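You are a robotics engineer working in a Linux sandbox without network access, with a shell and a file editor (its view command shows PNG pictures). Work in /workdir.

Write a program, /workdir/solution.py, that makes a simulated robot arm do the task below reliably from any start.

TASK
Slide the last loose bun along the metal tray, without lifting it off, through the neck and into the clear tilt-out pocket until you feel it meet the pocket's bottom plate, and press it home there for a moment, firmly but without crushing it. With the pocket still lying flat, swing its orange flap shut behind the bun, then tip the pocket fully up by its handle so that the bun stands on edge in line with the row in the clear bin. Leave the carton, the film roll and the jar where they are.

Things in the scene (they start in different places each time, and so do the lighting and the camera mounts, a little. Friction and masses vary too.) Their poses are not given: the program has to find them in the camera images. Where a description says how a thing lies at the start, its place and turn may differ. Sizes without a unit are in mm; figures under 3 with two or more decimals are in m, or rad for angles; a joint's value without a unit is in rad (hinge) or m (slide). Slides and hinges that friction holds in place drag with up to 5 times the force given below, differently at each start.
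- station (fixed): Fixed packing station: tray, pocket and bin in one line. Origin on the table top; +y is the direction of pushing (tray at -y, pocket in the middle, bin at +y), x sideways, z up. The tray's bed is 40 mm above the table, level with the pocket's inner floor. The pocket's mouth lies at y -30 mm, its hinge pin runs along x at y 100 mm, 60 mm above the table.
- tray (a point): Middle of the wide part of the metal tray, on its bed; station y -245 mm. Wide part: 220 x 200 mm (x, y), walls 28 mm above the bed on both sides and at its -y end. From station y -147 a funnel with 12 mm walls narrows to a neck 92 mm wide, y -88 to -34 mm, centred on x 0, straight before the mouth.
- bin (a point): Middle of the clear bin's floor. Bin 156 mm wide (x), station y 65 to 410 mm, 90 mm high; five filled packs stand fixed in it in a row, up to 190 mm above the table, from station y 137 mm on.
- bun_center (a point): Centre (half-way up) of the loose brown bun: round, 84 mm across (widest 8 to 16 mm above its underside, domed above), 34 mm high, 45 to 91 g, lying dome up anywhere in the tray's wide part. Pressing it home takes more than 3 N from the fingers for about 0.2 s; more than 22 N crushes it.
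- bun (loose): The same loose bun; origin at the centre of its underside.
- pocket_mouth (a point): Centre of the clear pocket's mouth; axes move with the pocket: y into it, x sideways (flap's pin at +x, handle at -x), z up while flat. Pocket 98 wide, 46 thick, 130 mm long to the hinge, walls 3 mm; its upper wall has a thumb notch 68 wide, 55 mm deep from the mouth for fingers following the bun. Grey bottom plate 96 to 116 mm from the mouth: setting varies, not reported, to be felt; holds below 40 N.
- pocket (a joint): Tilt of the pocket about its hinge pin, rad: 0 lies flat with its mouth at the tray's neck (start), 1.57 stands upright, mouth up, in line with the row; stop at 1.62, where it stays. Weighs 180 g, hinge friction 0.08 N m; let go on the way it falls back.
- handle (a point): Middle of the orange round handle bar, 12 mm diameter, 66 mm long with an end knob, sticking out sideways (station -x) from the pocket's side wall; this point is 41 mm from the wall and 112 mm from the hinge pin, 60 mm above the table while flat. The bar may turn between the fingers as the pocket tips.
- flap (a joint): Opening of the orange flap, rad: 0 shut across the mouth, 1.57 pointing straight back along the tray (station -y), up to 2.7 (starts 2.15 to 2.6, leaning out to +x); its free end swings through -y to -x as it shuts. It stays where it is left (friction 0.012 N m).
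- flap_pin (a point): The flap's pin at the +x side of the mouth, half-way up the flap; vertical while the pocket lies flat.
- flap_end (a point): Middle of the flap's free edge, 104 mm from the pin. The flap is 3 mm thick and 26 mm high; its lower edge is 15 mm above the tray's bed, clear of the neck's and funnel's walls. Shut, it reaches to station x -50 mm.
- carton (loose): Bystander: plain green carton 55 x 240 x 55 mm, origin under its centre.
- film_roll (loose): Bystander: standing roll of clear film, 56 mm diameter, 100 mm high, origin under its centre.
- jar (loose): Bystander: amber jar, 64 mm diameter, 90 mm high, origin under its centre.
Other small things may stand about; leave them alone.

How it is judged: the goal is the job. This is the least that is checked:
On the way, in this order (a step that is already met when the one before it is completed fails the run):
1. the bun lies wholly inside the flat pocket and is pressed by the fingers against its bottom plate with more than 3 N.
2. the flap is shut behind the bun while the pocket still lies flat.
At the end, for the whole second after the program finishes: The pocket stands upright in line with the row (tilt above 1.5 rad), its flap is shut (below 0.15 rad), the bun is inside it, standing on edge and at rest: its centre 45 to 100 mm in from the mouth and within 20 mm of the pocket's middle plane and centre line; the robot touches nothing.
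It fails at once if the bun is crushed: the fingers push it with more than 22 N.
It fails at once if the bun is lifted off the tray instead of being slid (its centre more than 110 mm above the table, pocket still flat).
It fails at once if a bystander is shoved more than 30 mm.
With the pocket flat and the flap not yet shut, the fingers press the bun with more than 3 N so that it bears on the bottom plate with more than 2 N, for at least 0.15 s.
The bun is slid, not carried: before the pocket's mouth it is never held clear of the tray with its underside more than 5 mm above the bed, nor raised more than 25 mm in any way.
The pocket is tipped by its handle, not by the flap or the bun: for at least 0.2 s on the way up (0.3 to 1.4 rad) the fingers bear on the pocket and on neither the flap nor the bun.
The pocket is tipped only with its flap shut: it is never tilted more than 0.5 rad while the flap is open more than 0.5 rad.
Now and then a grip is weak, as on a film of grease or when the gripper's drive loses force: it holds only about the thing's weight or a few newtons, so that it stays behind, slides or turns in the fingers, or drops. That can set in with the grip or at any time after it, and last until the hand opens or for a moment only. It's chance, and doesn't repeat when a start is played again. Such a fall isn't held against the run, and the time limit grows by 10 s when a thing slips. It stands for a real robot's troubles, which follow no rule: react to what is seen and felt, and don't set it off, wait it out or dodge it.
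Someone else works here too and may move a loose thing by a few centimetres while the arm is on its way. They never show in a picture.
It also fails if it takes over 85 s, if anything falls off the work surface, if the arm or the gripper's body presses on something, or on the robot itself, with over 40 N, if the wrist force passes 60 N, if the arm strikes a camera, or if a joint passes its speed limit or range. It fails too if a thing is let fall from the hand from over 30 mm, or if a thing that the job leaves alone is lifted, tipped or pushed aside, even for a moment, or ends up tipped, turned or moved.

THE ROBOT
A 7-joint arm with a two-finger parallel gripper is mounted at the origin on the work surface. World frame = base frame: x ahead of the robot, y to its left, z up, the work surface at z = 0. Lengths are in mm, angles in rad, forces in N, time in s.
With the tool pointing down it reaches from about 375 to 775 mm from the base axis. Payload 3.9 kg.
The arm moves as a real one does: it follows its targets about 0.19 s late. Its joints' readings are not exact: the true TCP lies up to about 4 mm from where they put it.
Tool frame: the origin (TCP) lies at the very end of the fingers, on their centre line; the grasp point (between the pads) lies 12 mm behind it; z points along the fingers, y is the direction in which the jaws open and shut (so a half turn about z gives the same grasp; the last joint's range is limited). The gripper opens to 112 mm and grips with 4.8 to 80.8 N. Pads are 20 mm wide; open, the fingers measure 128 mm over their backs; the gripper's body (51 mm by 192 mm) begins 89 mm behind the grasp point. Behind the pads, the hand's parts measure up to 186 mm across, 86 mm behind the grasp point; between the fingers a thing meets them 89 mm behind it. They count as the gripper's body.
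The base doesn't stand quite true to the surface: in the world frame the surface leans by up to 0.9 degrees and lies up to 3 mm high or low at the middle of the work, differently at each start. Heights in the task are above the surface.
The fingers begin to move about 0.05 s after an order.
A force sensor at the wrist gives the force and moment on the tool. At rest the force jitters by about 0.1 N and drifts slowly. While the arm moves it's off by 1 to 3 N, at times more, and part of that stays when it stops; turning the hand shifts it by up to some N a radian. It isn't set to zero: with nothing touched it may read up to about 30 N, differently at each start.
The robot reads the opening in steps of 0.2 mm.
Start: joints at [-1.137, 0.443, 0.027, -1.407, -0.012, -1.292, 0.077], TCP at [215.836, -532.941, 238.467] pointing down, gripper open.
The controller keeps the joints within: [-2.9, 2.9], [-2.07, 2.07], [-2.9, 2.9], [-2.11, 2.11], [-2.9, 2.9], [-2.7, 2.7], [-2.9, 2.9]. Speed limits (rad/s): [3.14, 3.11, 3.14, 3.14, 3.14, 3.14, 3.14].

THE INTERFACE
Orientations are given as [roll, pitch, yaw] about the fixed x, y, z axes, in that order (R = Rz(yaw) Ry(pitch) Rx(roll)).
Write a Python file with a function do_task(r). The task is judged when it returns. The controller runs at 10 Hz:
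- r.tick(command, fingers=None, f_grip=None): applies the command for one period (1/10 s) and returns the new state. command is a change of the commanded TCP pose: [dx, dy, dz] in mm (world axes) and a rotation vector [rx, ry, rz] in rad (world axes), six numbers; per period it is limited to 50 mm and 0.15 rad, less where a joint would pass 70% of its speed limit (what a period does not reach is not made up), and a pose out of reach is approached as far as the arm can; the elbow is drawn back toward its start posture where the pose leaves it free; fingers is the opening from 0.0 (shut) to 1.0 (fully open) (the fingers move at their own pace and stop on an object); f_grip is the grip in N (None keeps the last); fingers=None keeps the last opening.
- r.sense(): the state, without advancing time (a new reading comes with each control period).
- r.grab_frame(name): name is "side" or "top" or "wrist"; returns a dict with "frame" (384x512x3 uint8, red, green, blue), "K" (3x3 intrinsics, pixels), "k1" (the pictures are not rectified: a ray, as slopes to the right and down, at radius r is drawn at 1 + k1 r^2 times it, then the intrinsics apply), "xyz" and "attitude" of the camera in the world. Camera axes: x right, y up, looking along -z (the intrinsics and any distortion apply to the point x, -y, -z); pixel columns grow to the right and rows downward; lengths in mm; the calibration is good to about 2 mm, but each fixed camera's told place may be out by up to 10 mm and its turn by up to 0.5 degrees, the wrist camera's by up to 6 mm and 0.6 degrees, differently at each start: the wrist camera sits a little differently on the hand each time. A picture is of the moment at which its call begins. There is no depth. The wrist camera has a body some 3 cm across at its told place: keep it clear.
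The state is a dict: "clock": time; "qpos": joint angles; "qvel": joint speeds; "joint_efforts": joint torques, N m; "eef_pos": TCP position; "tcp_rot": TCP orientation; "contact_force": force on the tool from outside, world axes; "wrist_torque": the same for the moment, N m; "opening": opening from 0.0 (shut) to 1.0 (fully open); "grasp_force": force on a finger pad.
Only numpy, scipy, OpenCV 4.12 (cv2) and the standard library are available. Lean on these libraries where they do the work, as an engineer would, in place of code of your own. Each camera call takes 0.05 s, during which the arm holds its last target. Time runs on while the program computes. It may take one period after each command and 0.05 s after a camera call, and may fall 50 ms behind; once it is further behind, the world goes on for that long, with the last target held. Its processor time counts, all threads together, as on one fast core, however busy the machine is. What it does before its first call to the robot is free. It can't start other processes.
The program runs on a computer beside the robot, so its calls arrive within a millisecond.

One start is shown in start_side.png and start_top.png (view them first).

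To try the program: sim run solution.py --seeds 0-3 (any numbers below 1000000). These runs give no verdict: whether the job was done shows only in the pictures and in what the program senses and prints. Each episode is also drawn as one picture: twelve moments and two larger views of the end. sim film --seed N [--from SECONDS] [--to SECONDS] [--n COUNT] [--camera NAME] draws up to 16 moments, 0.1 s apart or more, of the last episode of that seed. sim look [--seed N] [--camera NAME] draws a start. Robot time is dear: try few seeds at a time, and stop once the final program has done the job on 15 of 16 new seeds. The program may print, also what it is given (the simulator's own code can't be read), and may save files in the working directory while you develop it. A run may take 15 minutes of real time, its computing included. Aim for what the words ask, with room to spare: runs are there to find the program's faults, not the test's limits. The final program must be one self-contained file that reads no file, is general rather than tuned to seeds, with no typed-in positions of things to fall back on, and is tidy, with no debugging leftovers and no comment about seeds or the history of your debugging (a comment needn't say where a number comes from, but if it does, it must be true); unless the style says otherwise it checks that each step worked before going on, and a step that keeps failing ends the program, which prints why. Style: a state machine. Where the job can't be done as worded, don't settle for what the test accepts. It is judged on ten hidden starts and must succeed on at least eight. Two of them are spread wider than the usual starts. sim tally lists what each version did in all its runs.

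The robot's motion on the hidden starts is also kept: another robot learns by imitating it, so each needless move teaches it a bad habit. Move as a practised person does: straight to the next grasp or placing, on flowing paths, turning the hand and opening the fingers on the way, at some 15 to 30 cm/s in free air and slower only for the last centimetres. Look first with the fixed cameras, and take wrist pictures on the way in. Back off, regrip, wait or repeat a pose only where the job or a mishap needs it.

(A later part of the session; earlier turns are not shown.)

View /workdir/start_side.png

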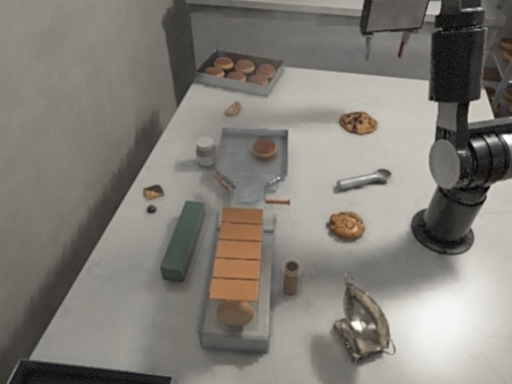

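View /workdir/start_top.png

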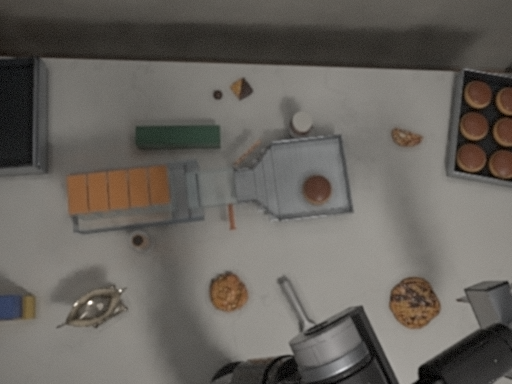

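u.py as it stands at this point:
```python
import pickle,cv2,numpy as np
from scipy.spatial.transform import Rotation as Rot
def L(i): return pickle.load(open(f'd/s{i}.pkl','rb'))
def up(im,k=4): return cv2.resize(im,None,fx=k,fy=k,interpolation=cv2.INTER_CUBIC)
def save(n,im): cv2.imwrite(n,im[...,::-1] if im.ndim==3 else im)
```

```bash
cd /workdir; cat > p1.py <<'E'
"""Slide the bun into the pocket, press it home, shut the flap and tip the pocket up.

Lengths are in mm, angles in rad, forces in N. Points are in the station's frame
unless they are called world points.
"""
import cv2
import numpy as np
from scipy.interpolate import BSpline
from scipy.ndimage import gaussian_filter1d
from scipy.optimize import least_squares
from scipy.spatial.transform import Rotation

cv2.setNumThreads(1)

# The station.
BED_Z, RIM_Z, FUNNEL_Z = 40.0, 68.0, 52.0
TRAY_HALF, TRAY_BACK, FUNNEL_Y, SHEET = 110.0, -345.0, -147.0, 2.0
NECK_HALF, NECK_START, NECK_END = 46.0, -88.0, -34.0
MOUTH_Y = -30.0
PLATE_NEAR, PLATE_FAR = MOUTH_Y + 96.0, MOUTH_Y + 116.0
HINGE_Y, HINGE_Z = 100.0, 60.0
HANDLE_X, HANDLE_ARM = -90.0, 112.0
FLAP_PIN = np.array([54.0, -33.0])
FLAP_LENGTH, FLAP_TOP = 104.0, 81.0
PACKS_Y, PACKS_Z, PACKS_SIZE = 262.0, 190.0, np.array([100.0, 250.0])
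BUN_RADIUS, BUN_WAIST_Z = 42.0, BED_Z + 15.0

# The robot.
PERIOD = 0.1
FULL_OPENING = 112.0
FINGER_WIDTH, FINGER_THICKNESS = 20.0, 9.0
PAD_CORNER_X = 8.0          # tool x of the red pad's corner nearest the wrist camera


class Failure(Exception):
    """The job cannot go on; the message says why."""


# ---------------------------------------------------------------- geometry

def turn_z(angle):
    return Rotation.from_euler("z", angle).as_matrix()


class Station:
    """Where the station is believed to stand in the world."""

    def __init__(self, origin, yaw):
        self.origin, self.yaw = np.array(origin, float), yaw

    def to_world(self, points):
        return np.asarray(points) @ turn_z(self.yaw).T + self.origin

    def from_world(self, points):
        return (np.asarray(points) - self.origin) @ turn_z(self.yaw)

    def correct(self, shift, turn=0.0, pivot=(0.0, 0.0, 0.0)):
        """Move it by `shift` along its own axes and turn it about `pivot`."""
        anchor = self.to_world(np.add(pivot, shift))
        self.yaw += turn
        self.origin += anchor - self.to_world(pivot)


def flap_point(angle, radius, z):
    """Point `radius` out along the flap opened by `angle`, with the pocket flat."""
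    return np.stack(np.broadcast_arrays(FLAP_PIN[0] - radius * np.cos(angle),
                                        FLAP_PIN[1] - radius * np.sin(angle), z), -1)


def tipped(points, tilt):
    """Where points of the flat pocket are once it is tipped by `tilt`."""
    x, y, z = np.moveaxis(np.asarray(points) - [0.0, HINGE_Y, HINGE_Z], -1, 0)
    c, s = np.cos(tilt), np.sin(tilt)
    return np.stack(np.broadcast_arrays(x, HINGE_Y + c * y + s * z, HINGE_Z - s * y + c * z), -1)


# ---------------------------------------------------------------- seeing

class View:
    """A picture with its camera, placed in the frame given by `origin` and `axes`."""

    def __init__(self, shot, origin=np.zeros(3), axes=np.eye(3)):
        self.image = shot["frame"].astype(np.float32)
        K = np.asarray(shot["K"])
        self.focal, self.centre, self.k1 = K.diagonal()[:2], K[:2, 2], shot["k1"]
        self.place = (np.asarray(shot["xyz"]) - origin) @ axes
        self.axes = axes.T @ Rotation.from_euler("xyz", shot["attitude"]).as_matrix() * [1, -1, -1]

    def project(self, points):
        local = (np.asarray(points) - self.place) @ self.axes
        slope = np.clip(local[..., :2] / np.maximum(local[..., 2:], 1.0), -1.1, 1.1)
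        return slope * (1 + self.k1 * (slope ** 2).sum(-1, keepdims=True)) * self.focal + self.centre

    def on_plane(self, pixels, z):
        """Where the rays of the pixels meet the level plane at height z."""
        slope = drawn = (np.asarray(pixels, float) - self.centre) / self.focal
        for _ in range(5):
            slope = drawn / (1 + self.k1 * (slope ** 2).sum(-1, keepdims=True))
        rays = np.concatenate([slope, np.ones_like(slope[..., :1])], -1) @ self.axes.T
        return self.place + rays * (z - self.place[2]) / rays[..., 2:]

    def sample(self, channel, points):
        """Values of a one-channel image at a 2-D grid of points; NaN outside the picture."""
        return cv2.remap(channel, self.project(points).astype(np.float32), None, cv2.INTER_LINEAR,
                         borderMode=cv2.BORDER_CONSTANT, borderValue=np.nan)

    def warmth(self):
        """About 0 on the grey surroundings, 0.2 to 0.4 on orange and brown things."""
        red, _, blue = cv2.split(cv2.GaussianBlur(self.image, (0, 0), 0.7))
        warmth = (red - blue) / (red + blue + 20)
        return warmth - np.median(warmth[::4, ::4])


def blobs(mask, least_area):
    """Pixel coordinates (column, row) of each large enough patch of the mask."""
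    count, labels, stats, _ = cv2.connectedComponentsWithStats(mask.astype(np.uint8))
    return [np.argwhere(labels[y:y + h, x:x + w] == i)[:, ::-1] + [x, y]
            for i, (x, y, w, h, area) in zip(range(1, count), stats[1:]) if area >= least_area]


def seen_mean(values, axis, least_share=0.5):
    """Mean of the values that are in the picture; 0 where too few of them are."""
    share = np.isfinite(values).mean(axis)
    return np.nan_to_num(values).mean(axis) / np.maximum(share, 1e-6) * (share >= least_share)


def wrist_mount_error(view):
    """True less told place of the wrist camera, from a tool-frame view of the open red pads."""
    red, green, blue = cv2.split(view.image)
    redness = cv2.GaussianBlur((red + blue - 2 * green) / (red + green + blue + 20), (0, 0), 0.8)
    pads = blobs(redness > 0.045, 300)
    if len(pads) < 2:
        return np.zeros(3)
    corners = []
    for side in (-1, 1):
        expected = view.project([0, side * FULL_OPENING / 2, -25])
        pad = view.on_plane(min(pads, key=lambda p: np.linalg.norm(p.mean(0) - expected)), 0)
        front, inner = np.sort(pad[:, 0])[-2], np.sort(side * pad[:, 1])[5]
        across = inner + np.arange(-3, 3, 0.1)
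        x, y = np.meshgrid(front - np.arange(2, 14, 0.5), side * across)
        profile = view.sample(green, np.dstack([x, y, 0 * x])).mean(1)
        corners.append([front, side * across[gaussian_filter1d(profile, 4, order=1).argmin()], 0])
    scale = FULL_OPENING / (corners[1][1] - corners[0][1])
    error = [PAD_CORNER_X, 0, 0] - scale * (np.mean(corners, 0) - view.place) - view.place
    return error if np.abs(error).max() < 12 else np.zeros(3)


def find_station(view):
    """The station, from a world-frame view of the orange pack tops and the handle, or None."""
    warmth = view.warmth()
    solid = cv2.morphologyEx((warmth > 0.15).astype(np.uint8), cv2.MORPH_CLOSE, np.ones((3, 3)))
    solid = cv2.morphologyEx(solid, cv2.MORPH_OPEN, np.ones((5, 5)))
    spots = np.array([view.on_plane(b.mean(0), HINGE_Z) for b in blobs(warmth > 0.09, 15)])
    found = []
    for blob in blobs(solid, 1500):
        tops = view.on_plane(blob, PACKS_Z)[:, :2]
        spread, directions = np.linalg.eigh(np.cov(tops.T))
        misfit = np.abs(np.sqrt(12 * spread) - PACKS_SIZE).sum()
        for along in (directions[:, 1], -directions[:, 1]):
            station = Station([*(tops.mean(0) - PACKS_Y * along), 0], np.arctan2(-along[0], along[1]))
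            handle = station.to_world([HANDLE_X, HINGE_Y - HANDLE_ARM, HINGE_Z])
            found.append((misfit + np.linalg.norm(spots - handle, axis=1).min(), station))
    misfit, station = min(found, key=lambda f: f[0], default=(np.inf, None))
    return station if misfit < 60 else None


def tray_edges():
    """Short straight pieces (start, end) of the edges that show on the tray."""
    outline = np.array([[0, TRAY_BACK], [TRAY_HALF, TRAY_BACK], [TRAY_HALF, FUNNEL_Y],
                        [NECK_HALF, NECK_START], [NECK_HALF, NECK_END]])
    pieces = [[[0, MOUTH_Y - 1, BED_Z], [NECK_HALF, MOUTH_Y - 1, BED_Z]]]
    for a, b, top in zip(outline, outline[1:], (RIM_Z, RIM_Z, FUNNEL_Z, FUNNEL_Z)):
        length = np.linalg.norm(b - a)
        outward = np.array([b[1] - a[1], a[0] - b[0]]) / length
        cuts = np.linspace(a, b, round(length / 35) + 1)
        for offset, z in ((SHEET, top), (0, top), (0, BED_Z)):
            ends = np.column_stack([cuts + offset * outward, np.full(len(cuts), z)])
            pieces += list(zip(ends, ends[1:]))
    return np.concatenate([pieces, np.multiply(pieces, [-1, 1, 1])])


TRAY_EDGES = tray_edges()


def match_tray(view, hidden, reach, turns, pivot):
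    """Shift (up to `reach`) and turn about `pivot` that lay the tray's edges on the picture's."""
    shade = np.log(cv2.cvtColor(view.image, cv2.COLOR_RGB2GRAY) + 10)
    shade[hidden | (cv2.dilate(view.warmth(), np.ones((5, 5))) > 0.12)] = np.nan
    starts, ends = TRAY_EDGES[:, 0], TRAY_EDGES[:, 1]
    normals = np.cross(ends - starts, [0, 0, 1])
    normals /= np.linalg.norm(normals, axis=1, keepdims=True)
    step = 0.5
    offsets = np.arange(-1.5 * reach - 8, 1.5 * reach + 8, step)
    points = (np.linspace(starts, ends, 12, axis=1)[:, None, 1:-1]
              + offsets[:, None, None] * normals[:, None, None])
    values = view.sample(shade, points.reshape(len(starts), -1, 3)).reshape(points.shape[:3])
    slopes = seen_mean(gaussian_filter1d(values, 1.2, axis=1, order=1, truncate=2.5), 2)
    strength = np.tanh(np.abs(slopes) / 0.03)

    grid = np.linspace(-reach, reach, 33)
    shifts = np.stack(np.meshgrid(grid, grid, [0.0]), -1).reshape(-1, 3)
    lever = np.cross((starts + ends) / 2 - pivot, normals)[:, 2]
    moved = shifts @ normals.T + np.multiply.outer(turns, lever)[:, None]
    index = np.clip(np.rint((moved - offsets[0]) / step).astype(int), 0, len(offsets) - 1)
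    score = strength[np.arange(len(starts)), index].sum(-1)
    score -= ((shifts / reach) ** 2).sum(1) + 30 * np.abs(turns)[:, None]
    best_turn, best_shift = np.unravel_index(score.argmax(), score.shape)
    return shifts[best_shift], turns[best_turn]


def find_bun(view):
    """Rough centre of the bun-sized brown patch on the tray or in the flat pocket, or None."""
    cell = 2.0
    x, y = np.meshgrid(np.arange(-TRAY_HALF, TRAY_HALF, cell), np.arange(TRAY_BACK, HINGE_Y, cell))
    brown = view.sample(view.warmth(), np.dstack([x, y, 0 * x + BUN_WAIST_Z + 3])) > 0.1
    brown = cv2.morphologyEx(brown.astype(np.uint8), cv2.MORPH_OPEN,
                             cv2.getStructuringElement(cv2.MORPH_ELLIPSE, (9, 9)))
    patches = blobs(brown, 0.5 * np.pi * (BUN_RADIUS / cell) ** 2)
    if not patches:
        return None
    centre, radius = cv2.minEnclosingCircle(max(patches, key=len).astype(np.float32))
    return np.multiply(centre, cell) + [x[0, 0], y[0, 0]] if abs(radius * cell - BUN_RADIUS) < 9 else None


def fit_bun(view, hidden, rough):
    """Centre (x, y, z) of the bun's waist from its outline in a close view, or None."""
    red, _, blue = cv2.split(view.image)
    colour = red - blue
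    colour[hidden] = np.nan
    angles = np.linspace(0, 2 * np.pi, 90, endpoint=False)
    spokes = np.column_stack([np.cos(angles), np.sin(angles), 0 * angles])
    radii = BUN_RADIUS + np.arange(-8, 8, 0.2)
    middle = np.array([*rough, BUN_WAIST_Z])
    values = view.sample(colour, middle + spokes[:, None] * radii[:, None])
    seen = np.isfinite(values).all(1)
    if seen.mean() < 0.55:
        return None
    fall = gaussian_filter1d(values[seen], 4, axis=1, order=1)
    rim = spokes[seen, :2] * radii[fall.argmin(1), None]
    fit = least_squares(lambda c: np.linalg.norm(rim - c[:2], axis=1) - c[2], [0, 0, BUN_RADIUS],
                        loss="soft_l1", f_scale=0.3)
    if np.median(np.abs(fit.fun)) > 0.6:
        return None
    return view.place + (middle + [*fit.x[:2], 0] - view.place) * BUN_RADIUS / fit.x[2]


def hand_mask(view, opening):
    """Pixels of a tool-frame wrist view that the hand itself covers."""
    mask = np.zeros(view.image.shape[:2], np.uint8)
    for side in (-1, 1):
        corners = [[x, side * (opening / 2 + y), z] for x in (-12, 12)
                   for z, back in ((1, 10), (-60, 22), (-100, 30)) for y in (-2, back)]
        cv2.fillConvexPoly(mask, cv2.convexHull(view.project(corners).astype(np.int32)), 1)
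    mask[int(view.project([29, 0, -101])[1]):] = 1
    return mask > 0
E
cat > t1.py <<'E'
from u import *;from p1 import *;import time
np.set_printoptions(precision=2,suppress=True,linewidth=200)
def V(shot,st): return View(shot,st.origin,turn_z(st.yaw))
def tv(shot,s): return View(shot,s['eef_pos'],Rot.from_euler('xyz',s['tcp_rot']).as_matrix())
def top(shot):
    st=find_station(View(shot));pv=np.array([0,PACKS_Y,0.])
    sh,tu=match_tray(V(shot,st),False,16,np.zeros(1),pv)
    st.correct([0,sh[1]/2,0],sh[0]/(PACKS_Y+220),pv);return st,sh
if __name__=='__main__':
  E=[]
  for i in range(40):
    d=L(i);t=time.process_time();e=wrist_mount_error(tv(d['wrist'],d['s']));st,sh=top(d['top']);b=find_bun(V(d['top'],st));E.append([*e,*sh])
    print(i,e,st.origin,round(st.yaw,3),sh,b,round(time.process_time()-t,3))
  print(np.mean(E,0),np.std(E,0))
  ims=[]
  for i in range(4):
    d=L(f'e{i}');t0=tv(d['F'][0],L(i)['s']);e=wrist_mount_error(t0);ec=(e@t0.axes)*[1,-1,-1];t0.place+=e;st,_=top(d['top']);print(i,st.origin,st.yaw)
    for k,f in enumerate(d['F'][7:]):
        f['xyz']=f['xyz']+Rot.from_euler('xyz',f['attitude']).apply(ec);hid=hand_mask(t0,30);t=time.process_time()
        v=V(f,st);b=find_bun(v);c=None
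        if b is not None:c=fit_bun(v,hid,b)
        if c is not None:st.correct([0,0,(c[2]-BUN_WAIST_Z)*.6]);
        v=V(f,st);pv=v.place*[1,1,0];sh,tu=match_tray(v,hid,24 if k<3 else 8,np.linspace(-.012,.012,5),pv);st.correct(sh,tu*.5,pv)
        print(k,v.place,c,sh,round(tu,3),st.origin,round(st.yaw,4),round(time.process_time()-t,3))
        if 'still' in f and i<2 and len(ims)%3+0==[0,9,1,9,2][sum('still' in g for g in d['F'][:k+7])]:
            v=V(f,st);im=f['frame'].copy();im[hid]//=2;im=up(im[:300],2)
            for a in v.project(TRAY_EDGES).reshape(-1,2):cv2.circle(im,tuple(np.rint(a*2+.5).astype(int)),1,(255,0,0),-1)
            for a in v.project([[*FLAP_PIN,81],[-90,-12,60],[-123,-12,60],[-49,-12,60],[-60,100,60]]):cv2.circle(im,tuple(np.rint(a*2+.5).astype(int)),2,(0,0,255),-1)
            ims.append(im)
  save('z.png',np.hstack([np.vstack(ims[:3]),np.vstack(ims[3:])]))
E
OMP_NUM_THREADS=1 python3 t1.py
```

View /workdir/z.png

```text
0 [ 2.38 -0.91  2.93] [575.3  -40.53   0.  ] -0.225 [-2.  5.  0.] [  -1.86 -184.51] 0.065
1 [1.95 4.71 1.68] [531.15 -20.43   0.  ] 0.19 [-3.  9.  0.] [ -17.35 -222.54] 0.05
2 [ 3.13 -0.64 -0.12] [ 580.28 -102.77    0.  ] -0.173 [8. 6. 0.] [   6.63 -183.63] 0.04
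3 [-0.94  0.55  3.6 ] [556.73  52.18   0.  ] 0.049 [10.  6.  0.] [  35.24 -253.76] 0.039
4 [-1.96  0.55 -3.36] [551.57   8.8    0.  ] -0.186 [4. 6. 0.] [   6.45 -192.86] 0.054
5 [-5.51 -1.   -1.09] [591.86 128.48   0.  ] -0.104 [4. 8. 0.] [ -48.5 -226.7] 0.049
6 [-0.41 -1.11  5.48] [556.78 -53.81   0.  ] -0.053 [-3.  0.  0.] [  22.38 -258.08] 0.047
7 [-0.35  2.03  2.56] [539.24 -13.29   0.  ] -0.109 [9. 7. 0.] [  -3. -161.] 0.045
8 [0.35 2.22 2.26] [555.26 -12.36   0.  ] 0.128 [2. 1. 0.] [  34.14 -174.57] 0.038
9 [-0.84 -2.04  2.52] [576.87  90.14   0.  ] 0.114 [-1. -2.  0.] [  -3.77 -161.55] 0.055
10 [ 2.51  4.67 -1.83] [560.73 -60.55   0.  ] -0.169 [-3.  7.  0.] [ -14.49 -226.34] 0.059
11 [ 3.43 -1.82 -1.13] [577.02  97.65   0.  ] -0.195 [8. 6. 0.] [ -40.55 -246.13] 0.061
12 [-3.    1.26  4.86] [592.37  99.67   0.  ] -0.138 [6. 3. 0.] [   8.06 -251.92] 0.048
13 [-0.62 -2.86  3.53] [578.35  58.82   0.  ] -0.098 [ 9. -1.  0.] [ -35.51 -201.43] 0.05
14 [ 1.24 -0.6   2.1 ] [ 530.35 -103.19    0.  ] 0.167 [ 2. -2.  0.] [   9.48 -197.66] 0.042
15 [-1.    6.24  4.72] [562.55 -14.44   0.  ] -0.201 [3. 5. 0.] [ -27.   -255.71] 0.038
16 [2.62 1.26 3.97] [513.05  38.09   0.  ] -0.062 [4. 1. 0.] [  12. -187.] 0.04
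17 [-4.39  1.21  4.97] [503.91 102.84   0.  ] -0.066 [-1.  9.  0.] [ -37.71 -190.71] 0.062
18 [ 2.51 -0.37  5.13] [542.88  61.63   0.  ] -0.18 [5. 8. 0.] [  24. -281.] 0.05
19 [-0.13  3.62  1.05] [602.91  72.08   0.  ] -0.181 [7. 4. 0.] [ -25.28 -192.05] 0.042
20 [-0.66  0.49  3.56] [570.07  23.36   0.  ] 0.017 [ 3. -8.  0.] [  16.63 -200.91] 0.044
21 [-2.83 -0.05  2.44] [585.4   14.26   0.  ] -0.177 [8. 1. 0.] [  10.29 -180.34] 0.043
22 [ 0.9  -0.34 -1.33] [566.85 -47.51   0.  ] 0.071 [ 5. -3.  0.] [  12.65 -209.77] 0.041
23 [ 0.89 -0.37  5.77] [531.04  59.14   0.  ] -0.174 [5. 1. 0.] [  -9.95 -264.58] 0.041
24 [-5.9   5.39 -0.61] [561.32  65.77   0.  ] 0.015 [15.  7.  0.] [ -40.19 -183.24] 0.039
25 [1.39 4.66 1.66] [509.59 -11.07   0.  ] -0.056 [-3.  7.  0.] [ -19.36 -224.32] 0.054
26 [4.01 2.03 2.3 ] [511.68 -38.62   0.  ] 0.081 [-6.  5.  0.] [  24. -265.] 0.042
27 [-1.81 -3.47 -0.92] [534.34 -50.88   0.  ] -0.072 [2. 4. 0.] [  21.43 -168.9 ] 0.043
28 [-4.54  2.98 -1.33] [508.1 -26.5   0. ] -0.197 [3. 3. 0.] [ -16.12 -208.98] 0.059
29 [2.14 0.21 3.76] [570.1 121.2   0. ] -0.084 [5. 4. 0.] [ -36.75 -209.84] 0.05
30 [ 1.84  0.79 -1.53] [494.99 -88.91   0.  ] 0.052 [1. 4. 0.] [ -20.42 -234.58] 0.049
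31 [-4.01 -4.37  1.71] [ 547.8  -136.52    0.  ] -0.002 [7. 5. 0.] [  -3.15 -222.22] 0.053
32 [-1.55  1.55  3.73] [591.62 146.36   0.  ] -0.072 [13.  5.  0.] [ -15.81 -174.58] 0.06
33 [-6.79  0.47  0.57] [581.37  98.16   0.  ] -0.115 [-2.  3.  0.] [   8.34 -182.37] 0.055
34 [2.5  2.55 1.73] [591.9  59.1   0. ] 0.074 [6. 4. 0.] [  33.86 -230.1 ] 0.056
35 [ 2.66 -0.27 -3.22] [491.55 -87.26   0.  ] 0.196 [-2.  1.  0.] [  31.58 -272.58] 0.06
36 [-2.1  -1.55 -1.85] [530.45 -57.98   0.  ] -0.043 [0. 0. 0.] [  18.52 -208.48] 0.061
37 [-0.02  1.77 -3.01] [518.69  98.8    0.  ] 0.104 [6. 5. 0.] [  -2.4  -161.24] 0.067
38 [ 1.64 -0.54  2.6 ] [539.82  85.54   0.  ] 0.067 [5. 3. 0.] [  50.34 -217.  ] 0.067
39 [-3.03 -2.    1.18] [536.45 -68.14   0.  ] -0.081 [3. 3. 0.] [  36.56 -232.63] 0.059
[-0.36  0.67  1.53  3.55  3.5   0.  ] [2.75 2.38 2.55 4.63 3.54 0.  ]
0 [575.32 -40.52   0.  ] -0.2250253855286942
0 [ -29.46 -319.78  399.07] None [-3.  0.  0.] 0.012 [570.56 -39.25   0.  ] -0.219 0.073
1 [ -12.95 -262.25  392.48] [  -3.92 -185.92   52.11] [3. 0. 0.] 0.006 [572.73 -39.7   -1.73] -0.216 0.062
2 [  -6.08 -219.15  388.89] [  -6.12 -186.98   52.53] [ 0.  -1.5  0. ] 0.012 [571.13 -40.85  -3.21] -0.21 0.055
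3 [   0.36 -189.41  386.22] [  -5.27 -186.22   53.34] [-2.  0.  0.] 0.012 [568.06 -40.2   -4.21] -0.204 0.045
4 [   7.39 -176.42  381.46] [  -2.94 -186.5    54.39] [ 0.5 -2.5  0. ] 0.006 [567.52 -42.66  -4.58] -0.201 0.043
5 [   7.75 -174.24  377.5 ] [  -3.43 -183.93   54.68] [0. 0. 0.] 0.006 [567.   -42.58  -4.77] -0.198 0.055
6 [   7.47 -173.99  343.48] [  -3.04 -183.85   55.36] [0.5 0.5 0. ] 0.0 [567.59 -42.19  -4.55] -0.198 0.045
7 [   6.59 -174.34  306.67] [  -3.11 -184.3    55.45] [ 0.5 -2.5  0. ] 0.0 [567.59 -44.74  -4.28] -0.198 0.045
8 [   4.6  -171.45  294.93] [  -3.46 -181.79   55.41] [0.  0.5 0. ] 0.0 [567.69 -44.25  -4.04] -0.198 0.042
9 [   6.29 -166.84  295.36] [  -3.43 -182.32   54.97] [0.5 0.5 0. ] 0.0 [568.28 -43.86  -4.06] -0.198 0.048
10 [   8.63 -131.86  293.85] [  -3.56 -183.18   54.48] [0. 1. 0.] -0.006 [568.87 -42.93  -4.37] -0.201 0.052
11 [ 10.81 -81.24 296.2 ] None [1.  2.5 0. ] 0.0 [570.35 -40.68  -4.37] -0.201 0.047
12 [ 11.65 -42.97 296.3 ] None [ 0.  -1.5  0. ] 0.006 [569.91 -42.16  -4.37] -0.198 0.039
13 [ 10.92 -31.16 296.81] None [-0.5  0.5  0. ] 0.012 [569.33 -41.6   -4.37] -0.192 0.036
14 [ 12.71 -26.15 298.09] None [0.5 0.  0. ] 0.0 [569.82 -41.7   -4.37] -0.192 0.029
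15 [ 13.77   4.81 298.67] None [0.5 2.  0. ] 0.0 [570.69 -39.83  -4.37] -0.192 0.032
16 [ 13.8   36.91 300.67] None [ 0. -3.  0.] 0.0 [570.12 -42.77  -4.37] -0.192 0.033
17 [ 14.2   49.31 301.25] None [0. 1. 0.] 0.0 [570.31 -41.79  -4.37] -0.192 0.033
18 [ 15.05  48.5  301.48] None [ 4.5 -0.5  0. ] 0.0 [574.63 -43.14  -4.37] -0.192 0.032
19 [ 13.57  47.13 298.94] None [-4.5 -0.5  0. ] 0.0 [570.12 -42.77  -4.37] -0.192 0.025
20 [ 19.26  38.79 300.97] None [-1.  1.  0.] 0.0 [569.33 -41.6   -4.37] -0.192 0.022
21 [ 15.53  20.27 303.59] None [-0.5  1.   0. ] 0.0 [569.03 -40.52  -4.37] -0.192 0.033
22 [  4.04  -1.1  306.99] [  -4.24 -182.98   53.58] [-0.5  1.5  0. ] 0.006 [568.82 -38.97  -5.22] -0.189 0.027
23 [ -7.87 -16.75 309.42] [  -3.95 -184.11   53.89] [0.5 1.  0. ] 0.0 [569.49 -38.08  -5.88] -0.189 0.027
24 [-13.85 -20.86 312.81] [  -4.3  -184.92   54.85] [0.  0.5 0. ] 0.0 [569.59 -37.59  -5.97] -0.189 0.027
1 [531.15 -20.44   0.  ] 0.18986026372628148
0 [ -91.26 -314.65  398.29] None [  7.5 -12.    0. ] 0.012 [538.82 -30.63   0.  ] 0.1959 0.028
1 [ -61.7  -260.29  395.98] [ -17.12 -228.52   48.83] [ 1.5 -6.   0. ] 0.012 [539.86 -36.17  -3.7 ] 0.2019 0.033
2 [ -38.05 -223.39  391.79] [ -18.06 -224.03   53.35] [ 0. -3.  0.] 0.012 [539.1  -39.16  -4.7 ] 0.2079 0.033
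3 [ -22.07 -201.83  388.57] [ -17.74 -221.79   54.11] [1.5 1.  0. ] 0.0 [540.36 -37.87  -5.23] 0.2079 0.025
4 [ -14.33 -195.67  383.5 ] [ -19.03 -222.99   54.64] [ 0. -1.  0.] 0.006 [539.99 -38.93  -5.45] 0.2109 0.037
5 [ -13.62 -195.37  379.18] [ -19.06 -221.97   55.  ] [0. 1. 0.] 0.006 [539.2  -38.03  -5.45] 0.2139 0.041
6 [ -13.75 -196.03  345.19] [ -18.9  -222.91   55.5 ] [0.5 2.5 0. ] -0.006 [539.74 -35.4   -5.15] 0.2109 0.029
7 [ -14.53 -198.24  308.39] [ -19.16 -225.39   55.45] [0. 0. 0.] -0.006 [540.33 -35.32  -4.88] 0.2079 0.033
8 [ -15.83 -197.14  296.51] [ -18.97 -225.34   55.26] [0. 1. 0.] -0.006 [540.71 -34.27  -4.72] 0.2049 0.031
9 [ -12.55 -193.46  295.79] [ -18.84 -226.44   55.01] [0. 0. 0.] 0.0 [540.71 -34.27  -4.71] 0.2049 0.025
10 [  -7.63 -148.26  296.77] None [ 0. -2.  0.] -0.006 [541.56 -36.16  -4.71] 0.2019 0.021
11 [  0.13 -82.39 297.65] None [ 1. -1.  0.] 0.0 [542.74 -36.94  -4.71] 0.2019 0.018
12 [  4.98 -30.68 297.77] None [0.5 0.5 0. ] 0.012 [542.95 -36.41  -4.71] 0.2079 0.019
13 [  5.17 -17.99 297.88] None [-5.   4.5  0. ] 0.0 [537.13 -33.04  -4.71] 0.2079 0.02
14 [ 11.28 -17.34 298.04] None [3.5 4.  0. ] 0.0 [539.73 -28.41  -4.71] 0.2079 0.019
15 [  8.37   9.61 299.71] None [0.5 1.5 0. ] 0.0 [539.91 -26.84  -4.71] 0.2079 0.019
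16 [  7.81  42.35 302.22] None [0.5 3.  0. ] 0.0 [539.78 -23.8   -4.71] 0.2079 0.019
17 [  6.71  48.94 302.94] None [ 0.5 -0.5  0. ] 0.0 [540.37 -24.18  -4.71] 0.2079 0.019
18 [  6.83  49.35 303.31] None [-2.5  0.   0. ] 0.0 [537.93 -24.7   -4.71] 0.2079 0.02
19 [ 13.09  45.85 303.21] None [2.  2.5 0. ] 0.0 [539.37 -21.84  -4.71] 0.2079 0.018
20 [ 11.58  32.74 305.42] None [-1.5 -4.   0. ] -0.012 [538.52 -26.04  -4.71] 0.2019 0.025
21 [  7.18  17.51 308.01] None [2.  0.5 0. ] 0.0 [540.38 -25.14  -4.71] 0.2019 0.023
22 [ -8.14  -4.5  310.44] None [-0.5 -4.   0. ] 0.006 [540.67 -29.14  -4.71] 0.2049 0.027
23 [-20.97 -15.16 312.07] None [-3.5 -6.5  0. ] 0.0 [538.57 -36.22  -4.71] 0.2049 0.023
24 [-22.64 -10.86 312.9 ] None [0. 0. 0.] 0.0 [538.57 -36.22  -4.71] 0.2049 0.023
2 [ 579.98 -102.77    0.  ] -0.1746893646968174
0 [ -38.78 -293.12  400.26] None [-4.5 -1.5  0. ] 0.012 [ 573.6  -102.93    0.  ] -0.1687 0.034
1 [ -11.17 -243.73  399.12] [   6.   -185.33   47.  ] [-4.5 -1.5  0. ] 0.012 [ 567.48 -103.35   -4.8 ] -0.1627 0.047
2 [   8.58 -206.11  395.79] [  11.45 -184.68   51.9 ] [ 0.  -1.5  0. ] 0.006 [ 566.62 -104.75   -6.66] -0.1597 0.048
3 [  18.22 -181.48  392.96] [  11.9  -183.63   53.43] [-2.   1.5  0. ] -0.012 [ 565.98 -103.02   -7.6 ] -0.1657 0.03
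4 [  26.58 -172.79  388.13] [  14.01 -185.36   53.93] [0. 2. 0.] -0.006 [ 566.83 -101.06   -8.24] -0.1687 0.034
5 [  27.4  -175.27  384.3 ] [  14.16 -187.46   54.49] [ 1.5 -2.5  0. ] 0.0 [ 567.89 -103.77   -8.55] -0.1687 0.036
6 [  25.64 -172.45  350.59] [  12.45 -184.89   54.76] [-1. -1.  0.] 0.006 [ 566.22 -104.58   -8.69] -0.1657 0.04
7 [  26.31 -171.27  313.93] [  13.35 -183.92   55.21] [0. 1. 0.] 0.006 [ 565.86 -103.59   -8.56] -0.1627 0.039
8 [  24.99 -171.71  302.01] [  13.29 -184.82   55.61] [ 0.5 -4.5  0. ] 0.0 [ 565.63 -108.11   -8.2 ] -0.1627 0.031
9 [  26.39 -162.85  301.99] [  12.9  -180.19   55.12] [0.  3.5 0. ] 0.0 [ 566.19 -104.66   -8.13] -0.1627 0.031
10 [  23.23 -130.73  301.79] [  13.04 -183.59   54.83] [ 1.5 -2.5  0. ] -0.012 [ 568.06 -107.36   -8.23] -0.1687 0.03
11 [ 17.34 -77.29 303.11] None [0.5 2.5 0. ] -0.006 [ 569.21 -104.97   -8.23] -0.1717 0.026
12 [ 13.28 -39.62 303.15] None [1.  0.5 0. ] 0.0 [ 570.28 -104.64   -8.23] -0.1717 0.032
13 [ 10.63 -29.9  303.25] None [-4. -2.  0.] 0.012 [ 565.81 -105.96   -8.23] -0.1657 0.028
14 [ 14.45 -22.39 303.39] None [0.5 2.  0. ] 0.0 [ 566.64 -104.07   -8.23] -0.1657 0.021
15 [ 17.35   6.27 305.22] None [5.5 1.5 0. ] 0.0 [ 572.31 -103.5    -8.23] -0.1657 0.023
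16 [ 11.58  39.06 307.63] None [-1.5 -1.   0. ] 0.0 [ 570.67 -104.24   -8.23] -0.1657 0.03
17 [ 12.62  49.48 308.22] None [ 5.5 -0.5  0. ] 0.0 [ 576.01 -105.64   -8.23] -0.1657 0.021
18 [  7.54  50.09 308.52] None [-1.  -0.5  0. ] 0.0 [ 574.94 -105.97   -8.23] -0.1657 0.024
19 [ 11.95  48.49 308.83] None [-3.5 -1.   0. ] 0.0 [ 571.32 -106.38   -8.23] -0.1657 0.026
20 [ 16.83  40.44 310.94] None [-5.  -0.5  0. ] -0.012 [ 566.09 -105.91   -8.23] -0.1717 0.026
21 [ 17.38  23.09 313.45] None [-1.  1.  0.] -0.006 [ 565.21 -104.69   -8.23] -0.1747 0.026
22 [  6.65   1.26 315.89] [  14.28 -181.63   54.9 ] [3.  1.5 0. ] -0.006 [ 568.43 -103.71   -8.29] -0.1777 0.026
23 [ -8.53 -14.83 317.19] [  12.36 -182.34   55.53] [0.  0.5 0. ] 0.0 [ 568.51 -103.22   -7.97] -0.1777 0.024
24 [-13.16 -18.19 317.66] [  12.78 -182.56   55.46] [0.  0.5 0. ] 0.006 [ 568.56 -102.68   -7.7 ] -0.1747 0.024
3 [556.77  52.15   0.  ] 0.04916996740122201
0 [ -50.42 -374.87  396.45] None [-3.  6.  0.] 0.0 [553.48  58.     0.  ] 0.0492 0.027
1 [  -9.52 -329.29  400.49] [  37.77 -249.94   38.13] [-3.  3.  0.] -0.012 [552.31  60.88 -10.12] 0.0432 0.033
2 [  20.54 -293.15  393.6 ] [  41.46 -253.48   57.92] [1.5 4.5 0. ] 0.006 [552.74  65.34  -8.37] 0.0462 0.032
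3 [  36.87 -272.66  389.35] [  40.48 -258.8    55.82] [ 0.5 -6.   0. ] 0.0 [553.52  59.37  -7.88] 0.0462 0.024
4 [  46.87 -255.91  384.14] [  40.15 -253.03   55.07] [0. 0. 0.] 0.0 [553.52  59.37  -7.83] 0.0462 0.024
5 [  47.72 -256.43  379.75] [  40.18 -252.99   55.26] [ 0.  -0.5  0. ] -0.006 [554.3   59.05  -7.67] 0.0432 0.024
6 [  47.5  -255.59  345.83] [  40.43 -252.44   55.26] [0. 0. 0.] -0.006 [555.06  59.22  -7.52] 0.0402 0.024
7 [  47.16 -255.38  308.98] [  40.71 -252.37   55.5 ] [ 0.5 -1.5  0. ] 0.0 [555.62  57.74  -7.22] 0.0402 0.024
8 [  45.23 -253.16  296.99] [  40.32 -250.78   55.39] [0.5 0.5 0. ] 0.0 [556.1   58.26  -6.98] 0.0402 0.023
9 [  45.73 -247.02  295.16] [  39.91 -251.37   55.16] [0. 2. 0.] 0.0 [556.02  60.26  -6.89] 0.0402 0.024
10 [  34.58 -196.22  297.11] [  40.64 -253.71   54.98] [0.5 1.5 0. ] 0.0 [556.46  61.78  -6.9 ] 0.0402 0.026
11 [  18.81 -122.31  297.62] None [-2. -3.  0.] 0.012 [553.86  58.56  -6.9 ] 0.0462 0.021
12 [  8.27 -59.34 298.  ] None [1.5 1.  0. ] 0.0 [555.31  59.63  -6.9 ] 0.0462 0.022
13 [  2.62 -45.2  298.28] None [1. 0. 0.] 0.0 [556.31  59.67  -6.9 ] 0.0462 0.02
14 [  1.28 -39.54 298.7 ] None [-2.5  0.   0. ] 0.012 [553.57  59.54  -6.9 ] 0.0522 0.02
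15 [  6.46  -8.72 298.97] None [ 3. -1.  0.] 0.006 [556.6   58.68  -6.9 ] 0.0552 0.02
16 [  4.05  26.48 302.46] None [-2.5 -0.5  0. ] 0.0 [554.13  58.04  -6.9 ] 0.0552 0.02
17 [  6.14  36.35 304.01] None [-0.5  0.   0. ] 0.0 [553.63  58.01  -6.9 ] 0.0552 0.018
18 [  7.52  36.46 304.83] None [-0.5  0.5  0. ] 0.0 [553.1   58.48  -6.9 ] 0.0552 0.023
19 [ 10.53  33.83 303.69] None [6. 5. 0.] 0.012 [559.02  63.75  -6.9 ] 0.0612 0.028
20 [  4.46  20.   305.84] None [-4.5 -4.   0. ] -0.012 [554.66  59.51  -6.9 ] 0.0552 0.027
21 [  2.96   6.95 308.39] None [0.5 3.  0. ] 0.006 [555.01  62.52  -6.9 ] 0.0582 0.024
22 [-10.5  -15.61 310.81] None [0.5 1.5 0. ] -0.006 [555.47  64.02  -6.9 ] 0.0552 0.021
23 [-23.76 -30.64 312.46] None [-1.5 -1.   0. ] 0.0 [554.03  62.94  -6.9 ] 0.0552 0.019
24 [-27.69 -32.33 313.29] None [0.5 0.5 0. ] -0.006 [554.6   63.39  -6.9 ] 0.0522 0.02
```

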